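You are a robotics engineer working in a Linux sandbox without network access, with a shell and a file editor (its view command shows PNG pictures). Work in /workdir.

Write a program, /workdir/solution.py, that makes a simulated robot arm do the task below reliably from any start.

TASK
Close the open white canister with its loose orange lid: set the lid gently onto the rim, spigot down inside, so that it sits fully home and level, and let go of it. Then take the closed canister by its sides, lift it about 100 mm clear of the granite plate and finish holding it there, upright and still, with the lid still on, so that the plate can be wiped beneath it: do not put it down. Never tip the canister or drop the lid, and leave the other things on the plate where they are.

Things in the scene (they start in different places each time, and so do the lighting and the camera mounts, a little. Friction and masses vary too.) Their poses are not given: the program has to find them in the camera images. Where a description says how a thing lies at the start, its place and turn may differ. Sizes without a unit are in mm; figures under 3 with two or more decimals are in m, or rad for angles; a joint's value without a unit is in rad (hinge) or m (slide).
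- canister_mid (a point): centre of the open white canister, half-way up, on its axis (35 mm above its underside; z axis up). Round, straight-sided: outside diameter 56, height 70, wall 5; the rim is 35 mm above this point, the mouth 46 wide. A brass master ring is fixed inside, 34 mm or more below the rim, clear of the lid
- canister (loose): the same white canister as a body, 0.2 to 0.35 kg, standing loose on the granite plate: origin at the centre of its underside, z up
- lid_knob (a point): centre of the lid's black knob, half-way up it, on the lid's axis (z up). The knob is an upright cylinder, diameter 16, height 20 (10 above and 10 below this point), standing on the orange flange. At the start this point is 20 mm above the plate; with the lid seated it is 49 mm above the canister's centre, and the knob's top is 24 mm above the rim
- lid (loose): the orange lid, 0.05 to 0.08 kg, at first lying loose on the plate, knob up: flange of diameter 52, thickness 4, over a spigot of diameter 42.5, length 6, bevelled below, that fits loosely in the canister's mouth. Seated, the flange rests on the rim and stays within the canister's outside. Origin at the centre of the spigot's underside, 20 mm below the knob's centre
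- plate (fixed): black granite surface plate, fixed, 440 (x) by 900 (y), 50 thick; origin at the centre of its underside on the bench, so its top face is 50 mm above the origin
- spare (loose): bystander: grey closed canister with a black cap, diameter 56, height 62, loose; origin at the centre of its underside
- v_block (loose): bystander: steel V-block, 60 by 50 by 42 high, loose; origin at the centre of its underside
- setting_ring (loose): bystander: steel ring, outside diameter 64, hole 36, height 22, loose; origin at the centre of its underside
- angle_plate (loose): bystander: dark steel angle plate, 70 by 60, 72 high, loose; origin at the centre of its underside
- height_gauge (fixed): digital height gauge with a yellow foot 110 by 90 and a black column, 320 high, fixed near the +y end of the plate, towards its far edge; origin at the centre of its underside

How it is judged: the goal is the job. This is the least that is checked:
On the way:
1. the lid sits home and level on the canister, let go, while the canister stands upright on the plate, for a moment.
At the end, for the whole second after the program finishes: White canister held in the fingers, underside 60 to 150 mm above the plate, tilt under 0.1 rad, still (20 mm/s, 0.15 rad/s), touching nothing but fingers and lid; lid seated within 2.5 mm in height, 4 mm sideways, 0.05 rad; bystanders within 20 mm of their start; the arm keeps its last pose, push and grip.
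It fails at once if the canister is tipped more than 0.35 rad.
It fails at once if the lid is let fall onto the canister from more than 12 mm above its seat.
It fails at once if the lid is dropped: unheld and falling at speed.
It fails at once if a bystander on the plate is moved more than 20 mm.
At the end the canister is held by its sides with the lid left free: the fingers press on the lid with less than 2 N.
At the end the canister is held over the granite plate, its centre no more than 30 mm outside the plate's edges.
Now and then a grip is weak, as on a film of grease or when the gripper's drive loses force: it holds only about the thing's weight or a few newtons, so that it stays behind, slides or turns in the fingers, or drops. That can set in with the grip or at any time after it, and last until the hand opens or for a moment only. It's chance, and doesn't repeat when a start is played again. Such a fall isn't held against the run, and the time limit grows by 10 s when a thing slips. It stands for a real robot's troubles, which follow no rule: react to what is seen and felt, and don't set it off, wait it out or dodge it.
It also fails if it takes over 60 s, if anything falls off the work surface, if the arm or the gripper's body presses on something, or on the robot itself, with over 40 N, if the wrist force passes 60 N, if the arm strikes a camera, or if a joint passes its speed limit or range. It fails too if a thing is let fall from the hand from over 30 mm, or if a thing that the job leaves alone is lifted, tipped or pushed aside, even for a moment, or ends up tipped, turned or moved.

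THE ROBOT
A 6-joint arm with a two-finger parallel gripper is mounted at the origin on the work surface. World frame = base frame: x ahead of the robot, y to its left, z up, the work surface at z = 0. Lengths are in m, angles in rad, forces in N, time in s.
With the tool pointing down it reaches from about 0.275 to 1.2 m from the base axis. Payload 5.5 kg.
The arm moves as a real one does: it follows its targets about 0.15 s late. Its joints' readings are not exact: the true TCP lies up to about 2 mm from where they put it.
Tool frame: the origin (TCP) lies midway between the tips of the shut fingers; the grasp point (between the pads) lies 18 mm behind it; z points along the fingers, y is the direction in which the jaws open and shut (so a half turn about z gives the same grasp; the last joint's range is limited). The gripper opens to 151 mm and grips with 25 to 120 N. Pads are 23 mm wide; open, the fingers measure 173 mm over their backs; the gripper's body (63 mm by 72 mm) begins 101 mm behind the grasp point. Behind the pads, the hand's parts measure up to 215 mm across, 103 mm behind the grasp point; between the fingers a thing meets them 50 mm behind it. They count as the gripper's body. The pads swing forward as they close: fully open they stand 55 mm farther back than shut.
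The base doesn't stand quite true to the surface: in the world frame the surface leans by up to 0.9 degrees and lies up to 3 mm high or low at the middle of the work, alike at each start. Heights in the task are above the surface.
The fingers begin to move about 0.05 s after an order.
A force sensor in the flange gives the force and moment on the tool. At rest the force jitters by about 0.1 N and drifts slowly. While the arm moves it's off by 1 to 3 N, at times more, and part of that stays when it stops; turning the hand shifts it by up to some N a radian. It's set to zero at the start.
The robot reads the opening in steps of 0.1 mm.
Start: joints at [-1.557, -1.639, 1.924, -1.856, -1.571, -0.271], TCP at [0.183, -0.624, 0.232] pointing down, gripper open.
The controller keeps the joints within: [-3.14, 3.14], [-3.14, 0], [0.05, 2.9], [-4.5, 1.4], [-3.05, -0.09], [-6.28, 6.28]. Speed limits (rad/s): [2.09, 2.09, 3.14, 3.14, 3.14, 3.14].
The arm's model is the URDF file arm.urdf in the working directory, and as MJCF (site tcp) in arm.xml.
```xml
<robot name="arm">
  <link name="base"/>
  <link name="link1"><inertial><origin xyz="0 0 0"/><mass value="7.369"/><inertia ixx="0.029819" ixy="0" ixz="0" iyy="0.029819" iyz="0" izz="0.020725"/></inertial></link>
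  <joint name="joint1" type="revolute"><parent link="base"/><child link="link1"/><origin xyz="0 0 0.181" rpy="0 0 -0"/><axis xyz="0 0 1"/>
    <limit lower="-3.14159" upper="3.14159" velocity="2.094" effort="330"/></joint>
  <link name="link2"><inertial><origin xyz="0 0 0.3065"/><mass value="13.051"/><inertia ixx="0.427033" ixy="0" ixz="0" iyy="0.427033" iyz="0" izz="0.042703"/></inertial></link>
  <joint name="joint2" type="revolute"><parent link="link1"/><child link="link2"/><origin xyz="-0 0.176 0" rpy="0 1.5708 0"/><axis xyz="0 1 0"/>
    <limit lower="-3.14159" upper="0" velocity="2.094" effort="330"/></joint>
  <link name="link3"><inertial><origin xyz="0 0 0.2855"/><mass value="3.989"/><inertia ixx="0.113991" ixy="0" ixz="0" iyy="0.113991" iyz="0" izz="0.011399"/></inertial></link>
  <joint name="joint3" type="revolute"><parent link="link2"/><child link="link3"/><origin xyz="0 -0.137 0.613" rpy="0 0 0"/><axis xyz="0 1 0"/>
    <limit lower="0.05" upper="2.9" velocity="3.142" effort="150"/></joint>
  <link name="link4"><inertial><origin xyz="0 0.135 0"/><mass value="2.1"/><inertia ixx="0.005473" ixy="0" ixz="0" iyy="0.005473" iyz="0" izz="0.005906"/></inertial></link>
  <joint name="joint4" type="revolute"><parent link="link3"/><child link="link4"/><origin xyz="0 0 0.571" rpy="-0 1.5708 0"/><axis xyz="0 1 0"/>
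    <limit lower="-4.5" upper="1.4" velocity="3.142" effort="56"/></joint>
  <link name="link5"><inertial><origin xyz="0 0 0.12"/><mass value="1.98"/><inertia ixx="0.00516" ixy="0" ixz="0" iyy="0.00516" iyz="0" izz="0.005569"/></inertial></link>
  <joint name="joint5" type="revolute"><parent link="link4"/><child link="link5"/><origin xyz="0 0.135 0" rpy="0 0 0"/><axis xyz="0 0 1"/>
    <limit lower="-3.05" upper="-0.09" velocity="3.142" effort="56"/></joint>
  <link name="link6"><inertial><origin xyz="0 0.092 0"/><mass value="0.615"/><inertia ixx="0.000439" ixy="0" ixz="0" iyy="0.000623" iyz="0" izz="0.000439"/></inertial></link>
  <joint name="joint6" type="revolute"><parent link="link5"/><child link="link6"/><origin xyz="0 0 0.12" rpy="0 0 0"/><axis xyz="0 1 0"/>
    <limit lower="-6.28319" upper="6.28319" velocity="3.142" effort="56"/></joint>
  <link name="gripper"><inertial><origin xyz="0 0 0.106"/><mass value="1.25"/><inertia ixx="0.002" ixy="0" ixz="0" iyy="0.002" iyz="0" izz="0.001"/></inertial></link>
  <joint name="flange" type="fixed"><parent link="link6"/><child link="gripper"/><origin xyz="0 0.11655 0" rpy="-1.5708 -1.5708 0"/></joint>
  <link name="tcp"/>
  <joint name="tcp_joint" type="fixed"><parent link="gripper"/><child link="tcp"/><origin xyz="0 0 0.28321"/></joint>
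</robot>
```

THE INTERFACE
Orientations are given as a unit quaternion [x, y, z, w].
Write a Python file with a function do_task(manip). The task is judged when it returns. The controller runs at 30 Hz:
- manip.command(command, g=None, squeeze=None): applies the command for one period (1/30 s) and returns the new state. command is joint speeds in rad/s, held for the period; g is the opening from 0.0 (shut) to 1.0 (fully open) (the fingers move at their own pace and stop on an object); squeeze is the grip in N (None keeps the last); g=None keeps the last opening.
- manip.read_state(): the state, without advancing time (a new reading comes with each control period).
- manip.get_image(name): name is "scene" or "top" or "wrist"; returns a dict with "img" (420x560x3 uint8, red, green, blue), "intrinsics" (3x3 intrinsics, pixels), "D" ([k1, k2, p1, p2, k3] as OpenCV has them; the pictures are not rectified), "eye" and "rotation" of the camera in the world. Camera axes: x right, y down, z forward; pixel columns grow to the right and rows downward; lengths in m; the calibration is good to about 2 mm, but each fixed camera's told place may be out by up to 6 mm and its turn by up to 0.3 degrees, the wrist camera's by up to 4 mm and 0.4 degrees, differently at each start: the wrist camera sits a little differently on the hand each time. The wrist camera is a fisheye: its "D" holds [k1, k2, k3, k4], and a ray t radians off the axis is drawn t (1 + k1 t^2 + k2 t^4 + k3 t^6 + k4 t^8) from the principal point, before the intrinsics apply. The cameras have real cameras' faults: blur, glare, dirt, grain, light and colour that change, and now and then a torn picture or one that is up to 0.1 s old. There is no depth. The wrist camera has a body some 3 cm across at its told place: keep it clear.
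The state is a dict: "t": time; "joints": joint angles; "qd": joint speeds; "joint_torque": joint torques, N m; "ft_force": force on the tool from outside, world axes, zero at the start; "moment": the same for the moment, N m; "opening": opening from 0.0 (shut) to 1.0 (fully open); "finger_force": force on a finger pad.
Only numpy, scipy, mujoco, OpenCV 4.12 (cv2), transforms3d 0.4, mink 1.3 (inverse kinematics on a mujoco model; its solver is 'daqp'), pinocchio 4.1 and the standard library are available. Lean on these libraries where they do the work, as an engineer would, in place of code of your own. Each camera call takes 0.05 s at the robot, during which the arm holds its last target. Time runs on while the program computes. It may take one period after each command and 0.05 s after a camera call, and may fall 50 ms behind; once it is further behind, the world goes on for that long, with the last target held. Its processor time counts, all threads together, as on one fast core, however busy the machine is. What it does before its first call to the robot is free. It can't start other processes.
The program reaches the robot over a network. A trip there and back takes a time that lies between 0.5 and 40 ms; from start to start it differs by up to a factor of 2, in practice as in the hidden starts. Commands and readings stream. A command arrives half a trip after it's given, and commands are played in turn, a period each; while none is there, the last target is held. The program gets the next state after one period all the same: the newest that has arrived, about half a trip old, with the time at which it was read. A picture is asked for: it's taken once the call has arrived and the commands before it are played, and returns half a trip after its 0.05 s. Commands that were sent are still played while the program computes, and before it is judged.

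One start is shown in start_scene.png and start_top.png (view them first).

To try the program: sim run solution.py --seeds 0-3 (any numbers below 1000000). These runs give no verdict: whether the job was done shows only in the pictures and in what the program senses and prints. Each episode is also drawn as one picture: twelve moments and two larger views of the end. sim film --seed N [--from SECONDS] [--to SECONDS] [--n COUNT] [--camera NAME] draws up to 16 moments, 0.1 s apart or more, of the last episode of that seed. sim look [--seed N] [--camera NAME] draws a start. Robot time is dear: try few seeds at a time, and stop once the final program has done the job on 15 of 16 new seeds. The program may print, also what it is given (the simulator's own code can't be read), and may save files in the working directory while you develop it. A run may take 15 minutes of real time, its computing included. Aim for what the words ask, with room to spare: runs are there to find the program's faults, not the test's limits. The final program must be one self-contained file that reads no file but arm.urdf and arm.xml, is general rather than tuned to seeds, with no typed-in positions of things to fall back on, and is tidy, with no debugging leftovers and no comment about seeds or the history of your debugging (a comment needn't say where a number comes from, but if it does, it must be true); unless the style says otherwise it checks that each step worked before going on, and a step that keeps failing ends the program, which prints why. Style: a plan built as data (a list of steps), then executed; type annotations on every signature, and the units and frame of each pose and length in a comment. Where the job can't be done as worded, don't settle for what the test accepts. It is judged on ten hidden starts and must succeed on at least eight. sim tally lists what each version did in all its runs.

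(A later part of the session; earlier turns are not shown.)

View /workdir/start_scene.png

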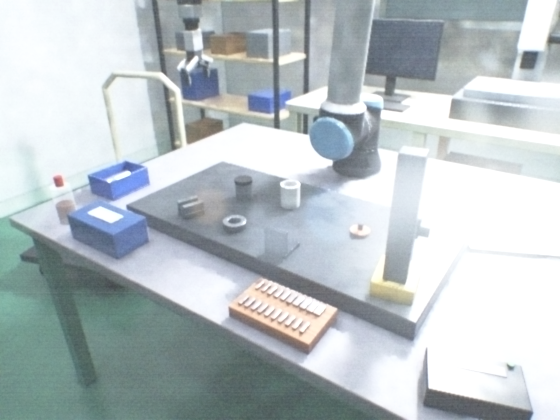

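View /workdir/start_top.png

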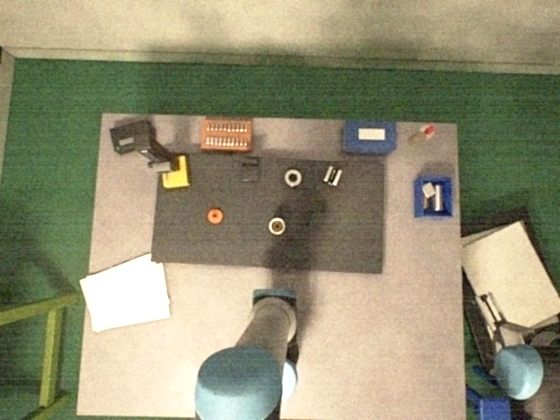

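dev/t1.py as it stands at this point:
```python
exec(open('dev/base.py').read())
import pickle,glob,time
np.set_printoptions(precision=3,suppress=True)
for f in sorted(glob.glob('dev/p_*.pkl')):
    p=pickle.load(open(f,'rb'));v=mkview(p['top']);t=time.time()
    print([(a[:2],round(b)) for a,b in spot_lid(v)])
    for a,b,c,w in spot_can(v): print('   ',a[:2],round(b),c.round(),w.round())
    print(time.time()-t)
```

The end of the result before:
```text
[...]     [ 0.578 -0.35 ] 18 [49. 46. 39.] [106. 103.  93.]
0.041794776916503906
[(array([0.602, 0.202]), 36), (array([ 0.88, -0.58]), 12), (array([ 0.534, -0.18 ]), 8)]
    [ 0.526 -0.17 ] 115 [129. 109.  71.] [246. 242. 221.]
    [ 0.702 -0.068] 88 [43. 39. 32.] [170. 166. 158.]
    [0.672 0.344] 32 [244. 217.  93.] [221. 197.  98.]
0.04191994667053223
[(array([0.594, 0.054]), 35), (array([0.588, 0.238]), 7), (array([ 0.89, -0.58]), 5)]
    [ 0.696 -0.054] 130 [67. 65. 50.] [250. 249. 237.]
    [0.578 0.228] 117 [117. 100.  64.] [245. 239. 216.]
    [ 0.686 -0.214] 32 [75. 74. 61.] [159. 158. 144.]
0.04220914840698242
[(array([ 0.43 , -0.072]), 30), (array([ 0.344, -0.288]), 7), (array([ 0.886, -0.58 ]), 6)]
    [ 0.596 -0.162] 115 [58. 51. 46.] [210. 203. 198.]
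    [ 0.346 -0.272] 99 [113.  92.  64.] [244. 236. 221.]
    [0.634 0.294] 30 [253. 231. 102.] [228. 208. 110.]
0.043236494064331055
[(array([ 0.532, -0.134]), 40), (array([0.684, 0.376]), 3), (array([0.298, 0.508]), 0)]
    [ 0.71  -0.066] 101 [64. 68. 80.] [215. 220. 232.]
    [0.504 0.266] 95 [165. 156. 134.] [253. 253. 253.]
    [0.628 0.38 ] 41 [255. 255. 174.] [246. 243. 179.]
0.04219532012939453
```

```bash
cd /workdir; cat > dev/probe2_tail.py <<'E'
import pickle,time
def down(yaw):
    c,s=np.cos(yaw),np.sin(yaw)
    return np.array([[c,s,0],[s,-c,0],[0,0,-1.]])
class Arm:
    def __init__(s,manip):
        s.m=mujoco.MjModel.from_xml_path('arm.xml');s.d=mujoco.MjData(s.m);s.manip=manip
        s.state=manip.read_state();s.q=s.state['joints'].copy();s.log=[]
        s.pos,R=s.fk(s.q);s.yaw=np.arctan2(R[1,0],R[0,0]);s.g=1.0
    def fk(s,q):
        s.d.qpos[:]=q;mujoco.mj_kinematics(s.m,s.d);mujoco.mj_comPos(s.m,s.d)
        return s.d.site_xpos[0].copy(),s.d.site_xmat[0].reshape(3,3).copy()
    def step(s,pos,yaw):
        q=s.q.copy();J=np.zeros((6,6))
        for _ in range(2):
            p,R=s.fk(q);mujoco.mj_jacSite(s.m,s.d,J[:3],J[3:],0)
            q+=np.linalg.solve(J,np.r_[pos-p,Rotation.from_matrix(down(yaw)@R.T).as_rotvec()])
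        s.state=s.manip.command((q-s.q)/DT,g=s.g);s.q=q;s.pos=pos;s.yaw=yaw
        s.log.append((s.state,q,pos,s.fk(s.state['joints'])[0]))
    def move(s,pos,yaw,v=0.45):
        p0,y0=s.pos,s.yaw;T=max(1.875*np.linalg.norm(pos-p0)/v,1.875*abs(yaw-y0)/2.2,0.5);n=int(T/DT)+1
        for i in range(1,n+1):
            u=i/n;u=u**3*(10-15*u+6*u*u);s.step(p0+u*(pos-p0),y0+u*(yaw-y0))
    def hold(s,T):
        for _ in range(int(T/DT)):s.step(s.pos,s.yaw)
def do_task(manip):
    a=Arm(manip);top=manip.get_image('top');v=mkview(top)
    lid=spot_lid(v)[0][0];c=spot_can(v);can=max(c[:2],key=lambda k:k[2][0])[0]
    out={'top':top,'lid':lid,'can':can,'views':[]}
    a.g=0.55
    gauge=np.array([0.65,0.36])
    a.move(np.array([0.45,-0.35,0.22]),-0.8,0.6)
    sgn=1
    for name,p in (('can',can),('lid',lid)):
        d=p[:2]-gauge;psi=np.arctan2(d[1],d[0]);psi=(psi+np.pi*1.5)%(2*np.pi)-np.pi*1.5
        for dy,x in ((sgn,0.12),(sgn,0.02),(-sgn,0.02),(-sgn,0.12)):
            yaw=psi+dy*np.pi/2
            t=p[:2]-x*np.array([np.cos(yaw),np.sin(yaw)])+0.01*np.array([np.cos(psi),np.sin(psi)])
            t*=max(1,0.33/np.linalg.norm(t))
            a.move(np.r_[t,0.15],yaw);a.hold(0.4)
            ims=[manip.get_image('wrist') for _ in range(3)]
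            out['views'].append((name,ims,a.state))
        sgn=-sgn
    out['log']=a.log
    pickle.dump(out,open('/workdir/dev/v_%d_%d.pkl'%(can[0]*1000,can[1]*1000),'wb'))
E
cat dev/base.py dev/probe2_tail.py > dev/probe2.py; sim run dev/probe2.py --seeds 0-5
cat > dev/m2.py <<'E'
exec(open('dev/base.py').read())
import pickle,glob
rows=[]
for f in sorted(glob.glob('dev/v_*.pkl')):
    P=pickle.load(open(f,'rb'));r=[]
    for n,ims,s in P['views']:
        v=mkview(ims[0]);u=v.project(P[n])
        r.append(cv2.resize(cv2.getRectSubPix(ims[0]['img'],(110,110),tuple(map(float,u))),(240,240),interpolation=cv2.INTER_CUBIC))
    rows.append(np.hstack(r))
cv2.imwrite('dev/a.png',np.vstack(rows)[...,::-1])
cv2.imwrite('dev/b.png',np.vstack([np.hstack([P['views'][i][1][0]['img'] for i in k]) for k in((0,1),(5,7))])[...,::-1])
E
python3 dev/m2.py
```

View /workdir/dev/a.png

View /workdir/dev/b.png

```text
seed 0: ran (17.0 s)
  peaks (forces smoothed over 0.04 s; joint_speed as a share of its limit): {'wrist_N': 2.59, 'joint_speed': 0.69}
seed 1: ran (17.83 s, 0.07 s of it while the program computed)
  peaks (forces smoothed over 0.04 s; joint_speed as a share of its limit): {'wrist_N': 2.98, 'joint_speed': 0.68}
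seed 2: ran (16.12 s, 0.06 s of it while the program computed)
  peaks (forces smoothed over 0.04 s; joint_speed as a share of its limit): {'wrist_N': 2.59, 'joint_speed': 0.69}
seed 3: ran (17.26 s, 0.06 s of it while the program computed)
  peaks (forces smoothed over 0.04 s; joint_speed as a share of its limit): {'wrist_N': 3.03, 'joint_speed': 0.68}
seed 4: ran (16.97 s)
  peaks (forces smoothed over 0.04 s; joint_speed as a share of its limit): {'wrist_N': 2.6, 'joint_speed': 0.69}
seed 5: ran (18.93 s)
  peaks (forces smoothed over 0.04 s; joint_speed as a share of its limit): {'wrist_N': 2.6, 'joint_speed': 0.69}
seed 0 drawn, picture: /workdir/pics/film_14_0.png
seed 1 drawn, picture: /workdir/pics/film_14_1.png
seed 2 drawn, picture: /workdir/pics/film_14_2.png
seed 3 drawn, picture: /workdir/pics/film_14_3.png
seed 4 drawn, picture: /workdir/pics/film_14_4.png
seed 5 drawn, picture: /workdir/pics/film_14_5.png
6 run
```

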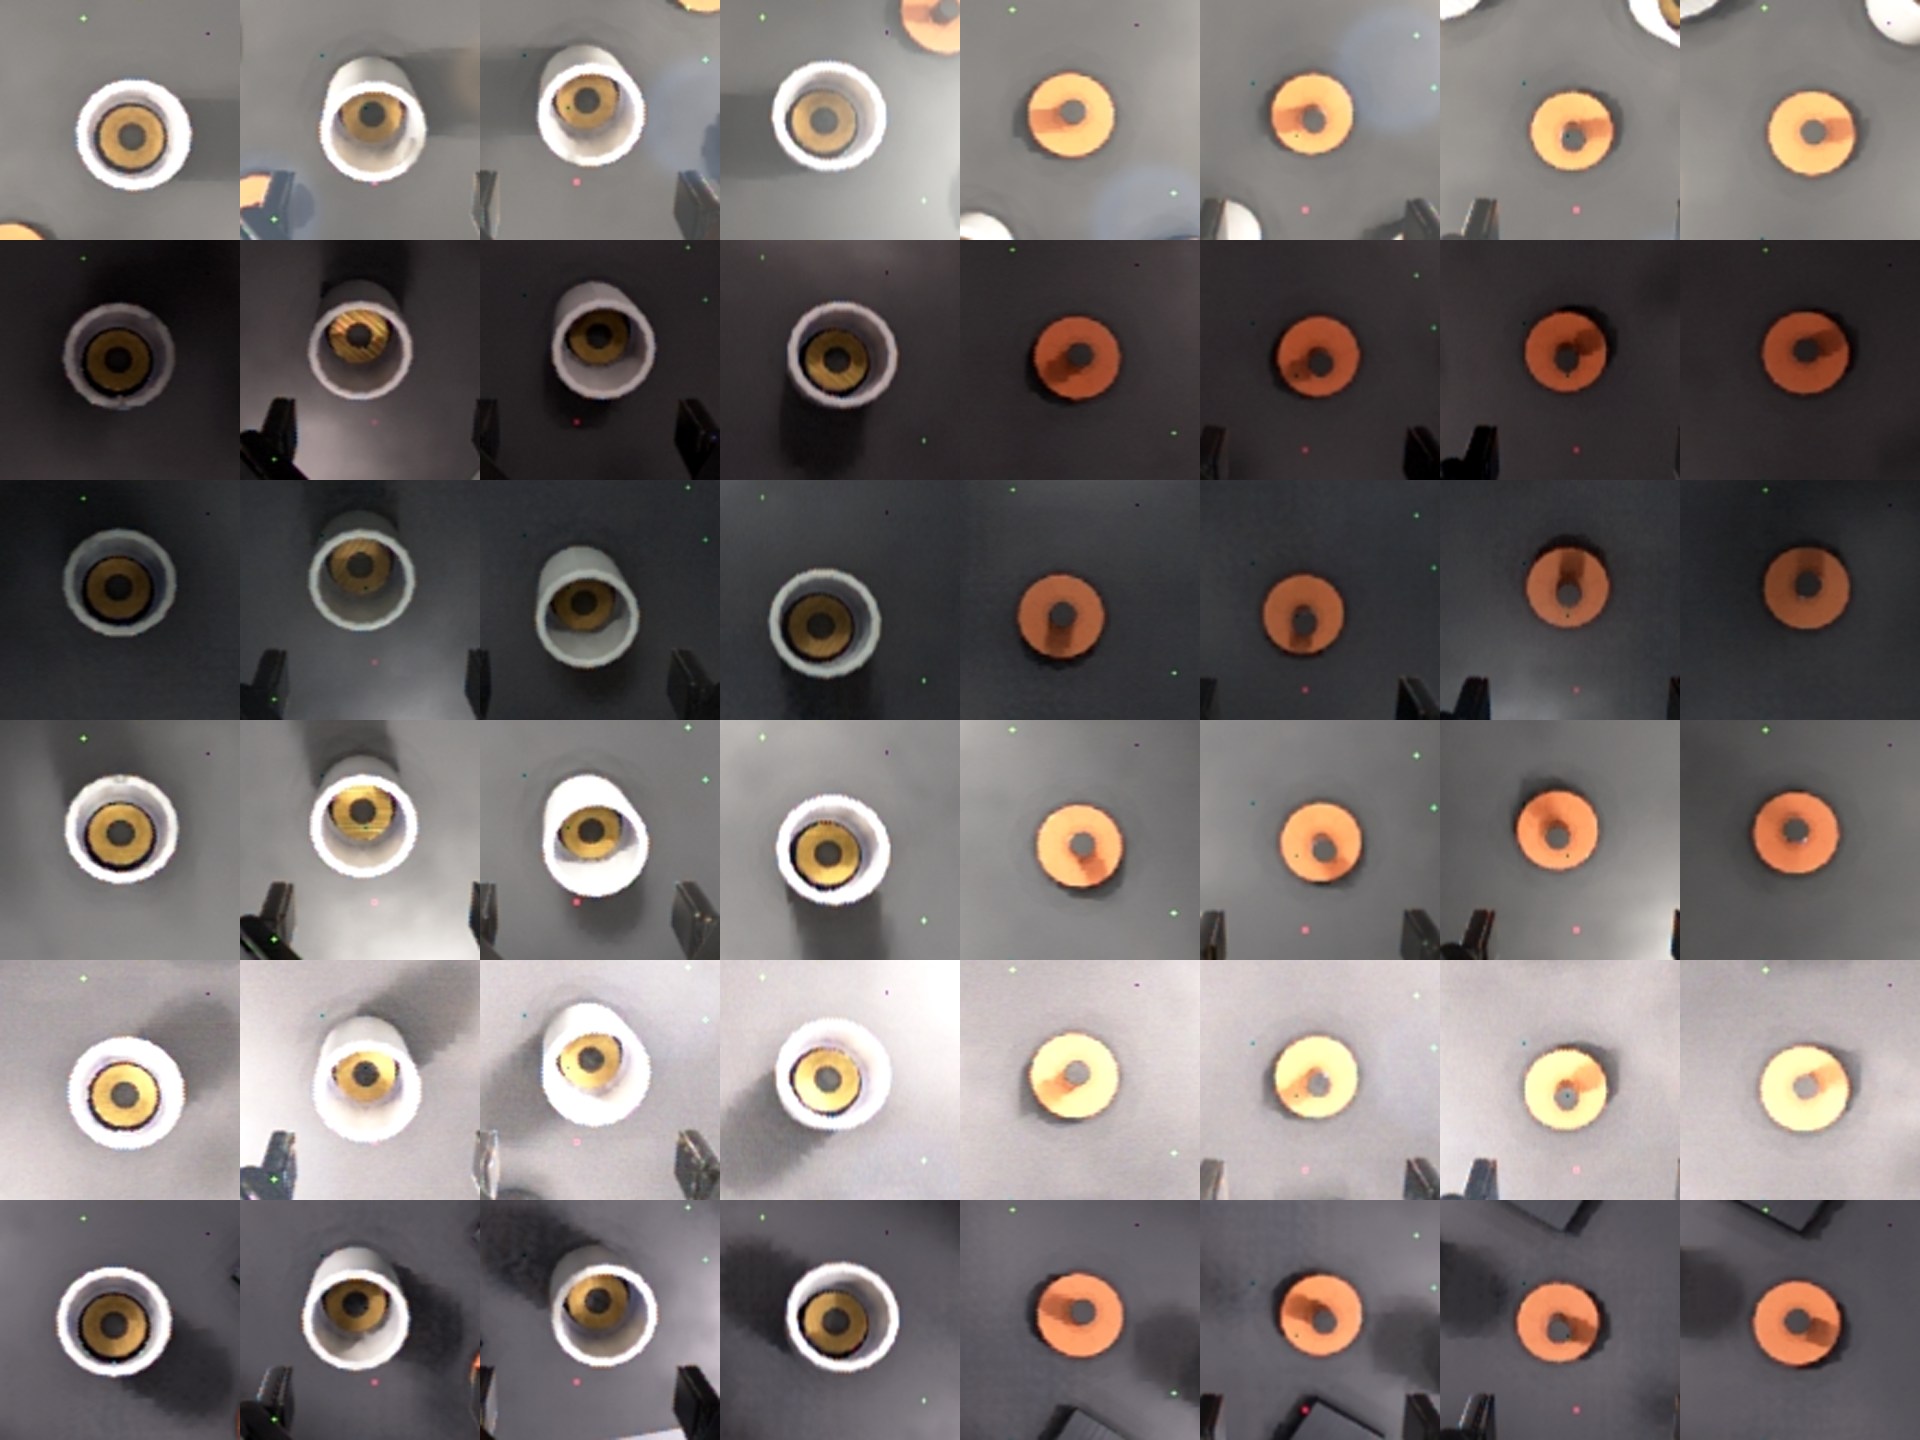

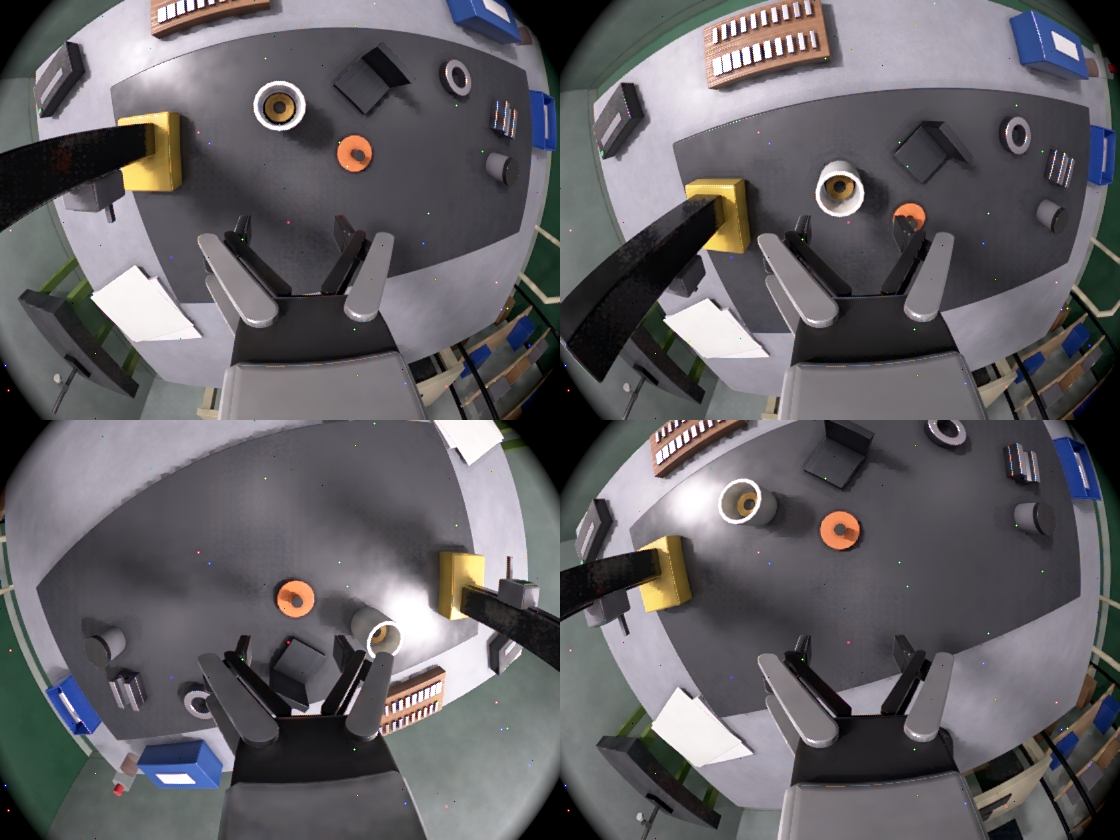

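```bash
cd /workdir; cat > dev/fit.py <<'E'
def feat_lid(im): return im[...,0]-im[...,2]
def feat_can(im): return im[...,1]
def find_edge(v,guess,R,feat,reach=0.02,wall=0.07):
    m=feat(v.img)
    n=int((R+reach)*1000)+4
    x,y=np.meshgrid(np.arange(-n,n+1)*1e-3,np.arange(-n,n+1)*1e-3)
    patch=cv2.GaussianBlur(v.sample(guess+np.stack([x,y,0*x],-1),m),(0,0),1.0)
    gy,gx=np.gradient(patch);mag=np.hypot(gx,gy);w=1/(mag+0.15*np.percentile(mag,98)+0.3)
    a=np.arange(90)*2*np.pi/90;nrm=np.stack([np.cos(a),np.sin(a),0*a],-1)
    def sil(c):
        to=v.eye-(c+R*nrm)
        return (to*nrm).sum(-1)/to[:,2]*wall<0.0003
    k=int(reach*1000);score=np.zeros((2*k+1,)*2)
    gx*=w;gy*=w
    for d in nrm[sil(guess)]:
        j,i=n+np.round(d[:2]*R*1000).astype(int)
        score-=gx[i-k:i+k+1,j-k:j+k+1]*d[0]+gy[i-k:i+k+1,j-k:j+k+1]*d[1]
    i,j=np.unravel_index(score.argmax(),score.shape)
    c=guess+np.array([j-k,i-k,0])*1e-3
    d=nrm[sil(c)];r=R+np.arange(-16,17)*0.00025
    prof=v.sample(c+d[:,None]*r[None,:,None],m)
    g=-np.gradient(cv2.GaussianBlur(prof,(0,0),2.0,sigmaY=0.6),axis=1)
    i=g[:,4:-4].argmax(1)+4;rows=np.arange(len(d))
    l,p,h=g[rows,i-1],g[rows,i],g[rows,i+1]
    rad=r[i]+0.00025*np.clip(0.5*(l-h)/np.minimum(l-2*p+h,-1e-6),-1,1)
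    A=np.c_[d[:,:2],np.ones(len(d))];strong=p>max(0.2*np.percentile(p,75),0.4);w=strong*1.0
    for _ in range(8):
        s=np.linalg.lstsq(A*w[:,None],rad*w,rcond=None)[0];e=rad-A@s;w=strong/np.sqrt(1+(e/0.0003)**2)
    ok=strong&(abs(e)<0.0006)
    pts=(c+d*rad[:,None])[ok]
    return (pts-v.eye)@v.rot, c+np.r_[s[:2],0], s[2], ok.mean(), e[ok].std(), len(d),np.median(p)
def solve(obs,init,R):
    names=list(init)
    def res(x):
        dR=Rotation.from_rotvec(x[3:6]).as_matrix();out=[x[:3]/0.0025,x[3:6]/0.004];b=x[6+4*len(names):]
        out.append(b/0.00015)
        for k,(n,v,rays) in enumerate(obs):
            j=6+4*names.index(n);c=x[j:j+3]
            eye=v.eye+v.rot@x[:3];d=rays@(v.rot@dR).T
            p=eye+d*((c[2]-eye[2])/d[:,2])[:,None]
            out.append((np.hypot(*(p-c)[:,:2].T)-R[n]-x[j+3]-b[k])/0.0008)
        out.append(x[9:6+4*len(names):4]/0.0005)
        return np.concatenate(out)
    x0=np.r_[np.zeros(6),np.concatenate([np.r_[init[n],0] for n in names]),np.zeros(len(obs))]
    s=least_squares(res,x0,x_scale=1e-3,method='lm')
    cov=np.linalg.inv(s.jac.T@s.jac)
    return s.x,np.sqrt(np.diag(cov)),np.std(s.fun[6+len(obs):-2])*0.8
E
cat > dev/t2.py <<'E'
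exec(open('dev/base.py').read());exec(open('dev/fit.py').read())
import pickle,glob,time
np.set_printoptions(precision=2,suppress=True,linewidth=200)
R={'lid':0.026,'can':0.028}
for f in sorted(glob.glob('dev/v_*.pkl')):
    P=pickle.load(open(f,'rb'));obs=[];print(f)
    for n,ims,s in P['views']:
        v=mkview(ims[0]);cs=[]
        for im in ims:
            cs.append(find_edge(mkview(im),P[n],R[n],feat_lid if n=='lid' else feat_can,wall=0.004 if n=='lid' else 0.07)[1])
        v.img=np.median([i['img'] for i in ims],0).astype(np.float32)
        rays,c,r,fr,sd,nn,p=find_edge(v,P[n],R[n],feat_lid if n=='lid' else feat_can,wall=0.004 if n=='lid' else 0.07)
        print('  ',n,c*1e3,'r %.2f fr %.2f sd %.2f n %d g %.1f'%(r*1e3,fr,sd*1e3,nn,p),np.ptp(cs,axis=0)[:2]*1e3)
        obs.append((n,v,rays))
    for sub in (range(8),(0,1,3,4,5,7),(0,2,3,4,6,7),(0,1,2,3),(4,5,6,7)):
        t=time.time();x,sd,rms=solve([obs[i] for i in sub],{n:P[n] for n in R},R)
        print(x[:14]*1e3,'rms %.2f t %.2f'%(rms,time.time()-t))
    print(sd[:14]*1e3)
L=P['log'];e=np.array([l[3]-l[2] for l in L])*1e3
print(e[60:140:3]);print(np.array([l[0]['ft_force'] for l in L])[::25]); print([l[0]['opening'] for l in L[:40]])
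E
python3 dev/t2.py
```

```text
dev/v_490_-155.pkl
   can [ 481.12 -160.46  120.  ] r 28.12 fr 1.00 sd 0.18 n 90 g 17.4 [0.   0.01]
   can [ 480.98 -160.77  120.  ] r 28.04 fr 1.00 sd 0.19 n 55 g 15.4 [0.04 0.02]
   can [ 486.66 -159.63  120.  ] r 28.11 fr 1.00 sd 0.16 n 56 g 15.3 [0. 0.]
   can [ 486.38 -160.09  120.  ] r 28.08 fr 1.00 sd 0.16 n 78 g 13.3 [0.01 0.01]
   lid [434.9  -65.26  60.  ] r 26.63 fr 0.90 sd 0.25 n 90 g 6.6 [0.01 0.03]
   lid [434.82 -64.78  60.  ] r 26.54 fr 0.91 sd 0.30 n 65 g 6.6 [0.05 0.01]
   lid [429.69 -65.59  60.  ] r 26.63 fr 0.92 sd 0.25 n 62 g 6.5 [0.03 0.03]
   lid [429.52 -64.94  60.  ] r 26.55 fr 0.94 sd 0.29 n 90 g 6.8 [0.05 0.01]
[  -0.35   -2.53   -0.97   -0.66   -4.      3.04  432.24  -65.08   58.96    0.66  483.8  -160.23  120.23    0.06] rms 0.23 t 0.02
[  -0.51   -2.38   -0.91   -0.17   -3.08    2.36  432.23  -65.03   59.24    0.61  483.76 -160.26  119.97    0.08] rms 0.23 t 0.01
[  -0.43   -2.58   -0.99   -0.8    -3.96    3.62  432.24  -65.07   58.89    0.67  483.78 -160.26  120.34    0.06] rms 0.22 t 0.01
Traceback (most recent call last):
  File "/workdir/dev/t2.py", line 16, in <module>
    t=time.time();x,sd,rms=solve([obs[i] for i in sub],{n:P[n] for n in R},R)
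                           ~~~~~^^^^^^^^^^^^^^^^^^^^^^^^^^^^^^^^^^^^^^^^^^^^^
  File "<string>", line 46, in solve
numpy.linalg.LinAlgError: Singular matrix
```

```bash
cd /workdir; sed -i 's/linalg.inv(s.jac/linalg.pinv(s.jac/' dev/fit.py; python3 dev/t2.py
```

```text
dev/v_490_-155.pkl
   can [ 481.12 -160.46  120.  ] r 28.12 fr 1.00 sd 0.18 n 90 g 17.4 [0.   0.01]
   can [ 480.98 -160.77  120.  ] r 28.04 fr 1.00 sd 0.19 n 55 g 15.4 [0.04 0.02]
   can [ 486.66 -159.63  120.  ] r 28.11 fr 1.00 sd 0.16 n 56 g 15.3 [0. 0.]
   can [ 486.38 -160.09  120.  ] r 28.08 fr 1.00 sd 0.16 n 78 g 13.3 [0.01 0.01]
   lid [434.9  -65.26  60.  ] r 26.63 fr 0.90 sd 0.25 n 90 g 6.6 [0.01 0.03]
   lid [434.82 -64.78  60.  ] r 26.54 fr 0.91 sd 0.30 n 65 g 6.6 [0.05 0.01]
   lid [429.69 -65.59  60.  ] r 26.63 fr 0.92 sd 0.25 n 62 g 6.5 [0.03 0.03]
   lid [429.52 -64.94  60.  ] r 26.55 fr 0.94 sd 0.29 n 90 g 6.8 [0.05 0.01]
[  -0.35   -2.53   -0.97   -0.66   -4.      3.04  432.24  -65.08   58.96    0.66  483.8  -160.23  120.23    0.06] rms 0.23 t 0.01
[  -0.51   -2.38   -0.91   -0.17   -3.08    2.36  432.23  -65.03   59.24    0.61  483.76 -160.26  119.97    0.08] rms 0.23 t 0.01
[  -0.43   -2.58   -0.99   -0.8    -3.96    3.62  432.24  -65.07   58.89    0.67  483.78 -160.26  120.34    0.06] rms 0.22 t 0.01
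[  -0.85   -1.94   -0.74    1.71   -2.      3.08  440.    -62.     60.      0.    483.79 -160.23  120.04    0.08] rms 0.18 t 0.01
[  -0.93   -1.95   -0.75    1.21   -2.35    3.67  432.24  -65.08   58.85    0.67  490.   -156.    120.      0.  ] rms 0.28 t 0.01
[1.12 1.37 2.37 3.44 3.32 1.77 0.07 0.07 2.57 0.11 0.   0.    nan 0.5 ]
dev/v_504_266.pkl
   can [505.51 264.2  120.  ] r 27.09 fr 0.97 sd 0.20 n 90 g 8.5 [0.   0.01]
   can [506.2 262.1 120. ] r 26.91 fr 1.00 sd 0.12 n 57 g 11.3 [0.03 0.02]
   can [502.82 271.46 120.  ] r 27.11 fr 1.00 sd 0.15 n 56 g 13.0 [0.02 0.01]
   can [503.54 269.48 120.  ] r 27.00 fr 1.00 sd 0.13 n 72 g 13.4 [0.01 0.01]
   lid [ 530.09 -135.22   60.  ] r 25.86 fr 0.96 sd 0.20 n 90 g 5.9 [0.02 0.08]
   lid [ 530.21 -134.65   60.  ] r 25.93 fr 0.94 sd 0.20 n 64 g 5.6 [0.05 0.12]
   lid [ 535.87 -138.86   60.  ] r 25.75 fr 1.00 sd 0.20 n 66 g 5.7 [0.09 0.04]
   lid [ 535.81 -138.49   60.  ] r 25.86 fr 0.96 sd 0.25 n 90 g 5.7 [0.04 0.04]
[  -1.14    3.22    1.24    1.01   -1.48    4.4   533.02 -136.81   59.74   -0.13  504.74  266.9   114.36   -0.34] rms 0.20 t 0.01
[  -1.06    3.29    1.26    1.29   -2.03    4.89  532.99 -136.87   59.91   -0.12  504.75  266.92  114.21   -0.34] rms 0.20 t 0.01
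[  -1.04    3.1     1.19    0.51   -1.32    3.26  532.97 -136.85   59.44   -0.13  504.75  266.97  114.6    -0.33] rms 0.20 t 0.01
[  -0.86    2.58    0.99   -1.56   -2.58    4.3   532.   -134.     60.      0.    504.74  266.9   114.52   -0.35] rms 0.17 t 0.01
[  -0.74    2.52    0.97   -1.29   -2.49    3.54  533.01 -136.81   59.85   -0.14  504.    266.    120.      0.  ] rms 0.22 t 0.01
[1.12 1.37 2.37 3.45 3.32 1.75 0.07 0.06 2.56 0.1   nan  nan  nan 0.5 ]
dev/v_522_206.pkl
   can [529.2  200.09 120.  ] r 27.50 fr 1.00 sd 0.16 n 80 g 9.0 [0.01 0.  ]
   can [529.1  198.81 120.  ] r 27.29 fr 1.00 sd 0.14 n 58 g 10.9 [0.02 0.01]
   can [526.72 194.   120.  ] r 27.45 fr 1.00 sd 0.15 n 55 g 12.5 [0.01 0.  ]
   can [526.52 192.93 120.  ] r 27.42 fr 0.99 sd 0.13 n 90 g 14.0 [0.02 0.01]
   lid [494.52  19.46  60.  ] r 25.91 fr 0.99 sd 0.26 n 90 g 5.5 [0.04 0.09]
   lid [494.7  20.1  60. ] r 26.00 fr 0.93 sd 0.25 n 61 g 5.2 [0.04 0.08]
   lid [494.97  25.98  60.  ] r 25.94 fr 0.94 sd 0.20 n 67 g 5.0 [0.09 0.04]
   lid [495.42  26.89  60.  ] r 25.86 fr 0.98 sd 0.23 n 90 g 4.8 [0.03 0.03]
[  2.97  -0.6   -0.24   2.12  -1.96   8.56 494.9   23.03  59.86  -0.07 527.95 196.34 118.07  -0.35] rms 0.21 t 0.01
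[  2.83  -0.57  -0.22   2.16  -1.17   7.9  494.94  23.08  59.75  -0.06 527.93 196.35 117.75  -0.31] rms 0.21 t 0.01
[  3.34  -0.72  -0.28   1.76  -3.21   8.22 494.93  23.06  59.94  -0.09 527.94 196.39 118.3   -0.33] rms 0.20 t 0.01
[  2.83  -0.77  -0.3    1.46  -1.57   9.08 490.    34.    60.     0.   527.95 196.34 118.15  -0.35] rms 0.16 t 0.01
[  2.68  -0.82  -0.32   1.36  -0.82   7.85 494.91  23.04  59.87  -0.07 522.   206.   120.     0.  ] rms 0.25 t 0.01
[1.12 1.37 2.37 3.42 3.33 1.73 0.07 0.06 2.56 0.11  nan 0.    nan 0.5 ]
dev/v_526_-169.pkl
   can [ 531.64 -172.13  120.  ] r 27.62 fr 1.00 sd 0.19 n 90 g 18.3 [0.01 0.01]
   can [ 532.19 -173.57  120.  ] r 27.90 fr 1.00 sd 0.16 n 57 g 12.4 [0.03 0.01]
   can [ 529.73 -172.76  120.  ] r 27.86 fr 1.00 sd 0.17 n 55 g 19.0 [0. 0.]
   can [ 529.97 -174.03  120.  ] r 27.96 fr 1.00 sd 0.16 n 90 g 16.2 [0.01 0.01]
   lid [605.42 200.87  60.  ] r 26.20 fr 0.92 sd 0.24 n 90 g 7.2 [0.03 0.01]
   lid [603.98 202.13  60.  ] r 26.24 fr 1.00 sd 0.26 n 63 g 7.5 [0.06 0.01]
   lid [608.2  201.67  60.  ] r 25.86 fr 0.94 sd 0.24 n 66 g 7.5 [0.02 0.01]
   lid [607.06 202.93  60.  ] r 25.60 fr 0.99 sd 0.21 n 90 g 7.8 [0.02 0.04]
[   0.27    0.38    0.15   -0.78   -1.98   10.09  606.44  201.98   55.14    0.36  530.96 -173.14  118.36    0.02] rms 0.23 t 0.01
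[   0.47    0.39    0.15   -0.81   -2.6     9.6   606.46  201.95   54.87    0.4   530.92 -173.16  117.97    0.04] rms 0.23 t 0.01
[   0.66    0.33    0.13   -0.88   -2.86    8.99  606.46  201.97   55.56    0.25  530.92 -173.06  118.69   -0.03] rms 0.22 t 0.01
[   0.81    0.78    0.3     0.95   -4.31   10.3   602.    202.     60.      0.    530.97 -173.15  118.19    0.03] rms 0.19 t 0.01
[   0.86    0.71    0.27    0.15   -3.08    7.47  606.42  201.99   55.05    0.37  526.   -170.    120.      0.  ] rms 0.26 t 0.01
[1.13 1.38 2.37 3.42 3.3  1.72 0.07 0.06 2.56 0.11  nan  nan  nan 0.5 ]
dev/v_584_-13.pkl
   can [577.15 -15.99 120.  ] r 28.52 fr 1.00 sd 0.21 n 90 g 12.6 [0.   0.02]
   can [576.55 -16.79 120.  ] r 28.65 fr 1.00 sd 0.21 n 55 g 6.2 [0.09 0.02]
   can [580.99 -15.54 120.  ] r 28.58 fr 1.00 sd 0.22 n 55 g 9.5 [0.02 0.01]
   can [580.14 -16.32 120.  ] r 28.55 fr 1.00 sd 0.24 n 75 g 6.5 [0.02 0.01]
   lid [ 560.42 -257.07   60.  ] r 27.36 fr 0.81 sd 0.29 n 90 g 3.3 [0.3  0.31]
   lid [ 562.7  -255.94   60.  ] r 27.43 fr 0.87 sd 0.25 n 63 g 3.8 [0.06 0.08]
   lid [ 556.41 -256.73   60.  ] r 27.25 fr 0.82 sd 0.27 n 62 g 3.9 [0.04 0.05]
   lid [ 558.37 -256.4    60.  ] r 27.35 fr 0.73 sd 0.24 n 90 g 3.9 [0.08 0.19]
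[  -1.67   -1.99   -0.76   -1.44    2.37   10.75  559.62 -256.65   66.01    0.89  578.76  -16.19  121.9     0.36] rms 0.26 t 0.01
[  -1.42   -1.93   -0.74   -1.18    1.11   11.32  559.58 -256.76   66.48    0.87  578.75  -16.17  121.74    0.36] rms 0.26 t 0.01
[  -1.79   -2.15   -0.82   -2.22    3.69    8.98  559.53 -256.79   65.8     0.86  578.71  -16.12  122.28    0.31] rms 0.26 t 0.01
[  -0.22   -1.31   -0.5     1.29   -2.8     7.64  564.   -254.     60.      0.    578.74  -16.18  121.42    0.4 ] rms 0.22 t 0.01
[   0.32   -1.23   -0.47    0.99   -3.36    8.11  559.6  -256.65   65.82    0.9   584.    -14.    120.      0.  ] rms 0.30 t 0.01
[1.11 1.37 2.37 3.47 3.34 1.87 0.08 0.08 2.57 0.12 0.   0.    nan 0.5 ]
dev/v_616_132.pkl
   can [615.84 134.91 120.  ] r 27.85 fr 1.00 sd 0.16 n 90 g 21.3 [0. 0.]
   can [615.64 134.11 120.  ] r 27.87 fr 1.00 sd 0.16 n 56 g 19.4 [0.05 0.02]
   can [614.65 134.73 120.  ] r 27.84 fr 1.00 sd 0.15 n 55 g 16.9 [0. 0.]
   can [614.34 133.86 120.  ] r 27.83 fr 1.00 sd 0.14 n 72 g 20.3 [0.02 0.01]
   lid [541.16  37.1   60.  ] r 26.21 fr 0.97 sd 0.21 n 90 g 8.0 [0.05 0.03]
   lid [541.63  37.64  60.  ] r 26.40 fr 0.91 sd 0.22 n 64 g 7.4 [0.08 0.07]
   lid [542.45  37.71  60.  ] r 26.23 fr 0.97 sd 0.24 n 64 g 7.3 [0.02 0.  ]
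   lid [542.83  38.16  60.  ] r 26.19 fr 0.99 sd 0.22 n 90 g 8.1 [0.01 0.04]
[ -0.61   0.92   0.36   1.64   1.36   7.71 542.11  37.63  60.75   0.19 615.19 134.38 120.28  -0.17] rms 0.20 t 0.01
[ -0.27   0.9    0.34   1.57   0.33   7.26 542.08  37.59  60.95   0.18 615.18 134.33 120.17  -0.16] rms 0.20 t 0.01
[ -0.34   0.83   0.32   1.26   0.75   6.83 542.08  37.64  60.53   0.16 615.16 134.43 120.47  -0.2 ] rms 0.20 t 0.01
[  0.37   0.63   0.24   0.49  -2.51   7.16 544.    36.    60.     0.   615.2  134.38 120.28  -0.18] rms 0.16 t 0.01
[  0.57   0.56   0.22   0.37  -1.66   5.09 542.09  37.62  60.78   0.18 616.   132.   120.     0.  ] rms 0.23 t 0.01
[1.11 1.37 2.37 3.44 3.31 1.73 0.07 0.07 2.56 0.11 0.   0.    nan 0.5 ]
[[ -4.15 -51.74   7.53]
 [ -4.4  -57.23   8.33]
 [ -4.48 -60.78   8.83]
 [ -4.42 -62.23   9.01]
 [ -4.25 -61.48   8.88]
 [ -3.98 -58.58   8.45]
 [ -3.66 -53.64   7.69]
 [ -3.25 -46.95   6.74]
 [ -2.78 -38.9    5.59]
 [ -2.23 -30.04   4.32]
 [ -1.65 -21.06   3.01]
 [ -1.05 -12.76   1.81]
 [ -0.55  -6.08   0.87]
 [ -0.22  -2.04   0.27]
 [ -0.08  -0.58   0.07]
 [ -0.03  -0.16   0.02]
 [ -0.01  -0.05   0.01]
 [ -0.22   0.03  -0.  ]
 [ -9.58   1.39  -0.01]
 [-29.84   4.51   0.01]
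 [-42.83   6.53   0.37]
 [-36.35   5.53   0.67]
 [-16.91   2.5    0.5 ]
 [ -5.15   0.69   0.11]
 [ -1.44   0.15  -0.03]
 [ -0.4    0.03  -0.04]
 [ -0.12   0.01  -0.02]]
[[-0.21 -0.12 -0.09]
 [ 0.93  1.73 -2.14]
 [-0.04 -2.59 -1.44]
 [ 1.79  2.03 -3.72]
 [-1.19  0.21 -0.67]
 [-0.48 -0.68  0.09]
 [-1.1  -0.09 -0.34]
 [-0.41  0.31 -0.39]
 [ 1.16 -1.77 -2.02]
 [-0.72 -2.36 -0.89]
 [ 1.38 -2.94 -0.99]
 [-1.56 -4.06 -0.16]
 [-0.48 -3.5  -1.05]
 [-0.4  -2.39 -1.73]
 [ 1.19 -0.64 -0.49]
 [-1.08 -0.69 -2.91]
 [-1.11 -0.49 -0.97]
 [-2.06  1.42 -0.6 ]]
[1.0, 0.9917241379310345, 0.9703448275862069, 0.946896551724138, 0.92, 0.8903448275862069, 0.8586206896551724, 0.8241379310344827, 0.786896551724138, 0.7482758620689656, 0.7062068965517242, 0.6627586206896552, 0.6172413793103448, 0.5717241379310345, 0.5524137931034483, 0.550344827586207, 0.550344827586207, 0.549655172413793, 0.549655172413793, 0.549655172413793, 0.549655172413793, 0.549655172413793, 0.549655172413793, 0.549655172413793, 0.549655172413793, 0.549655172413793, 0.549655172413793, 0.549655172413793, 0.549655172413793, 0.549655172413793, 0.549655172413793, 0.549655172413793, 0.549655172413793, 0.549655172413793, 0.549655172413793, 0.549655172413793, 0.549655172413793, 0.549655172413793, 0.549655172413793, 0.549655172413793]
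<string>:47: RuntimeWarning: invalid value encountered in sqrt
```

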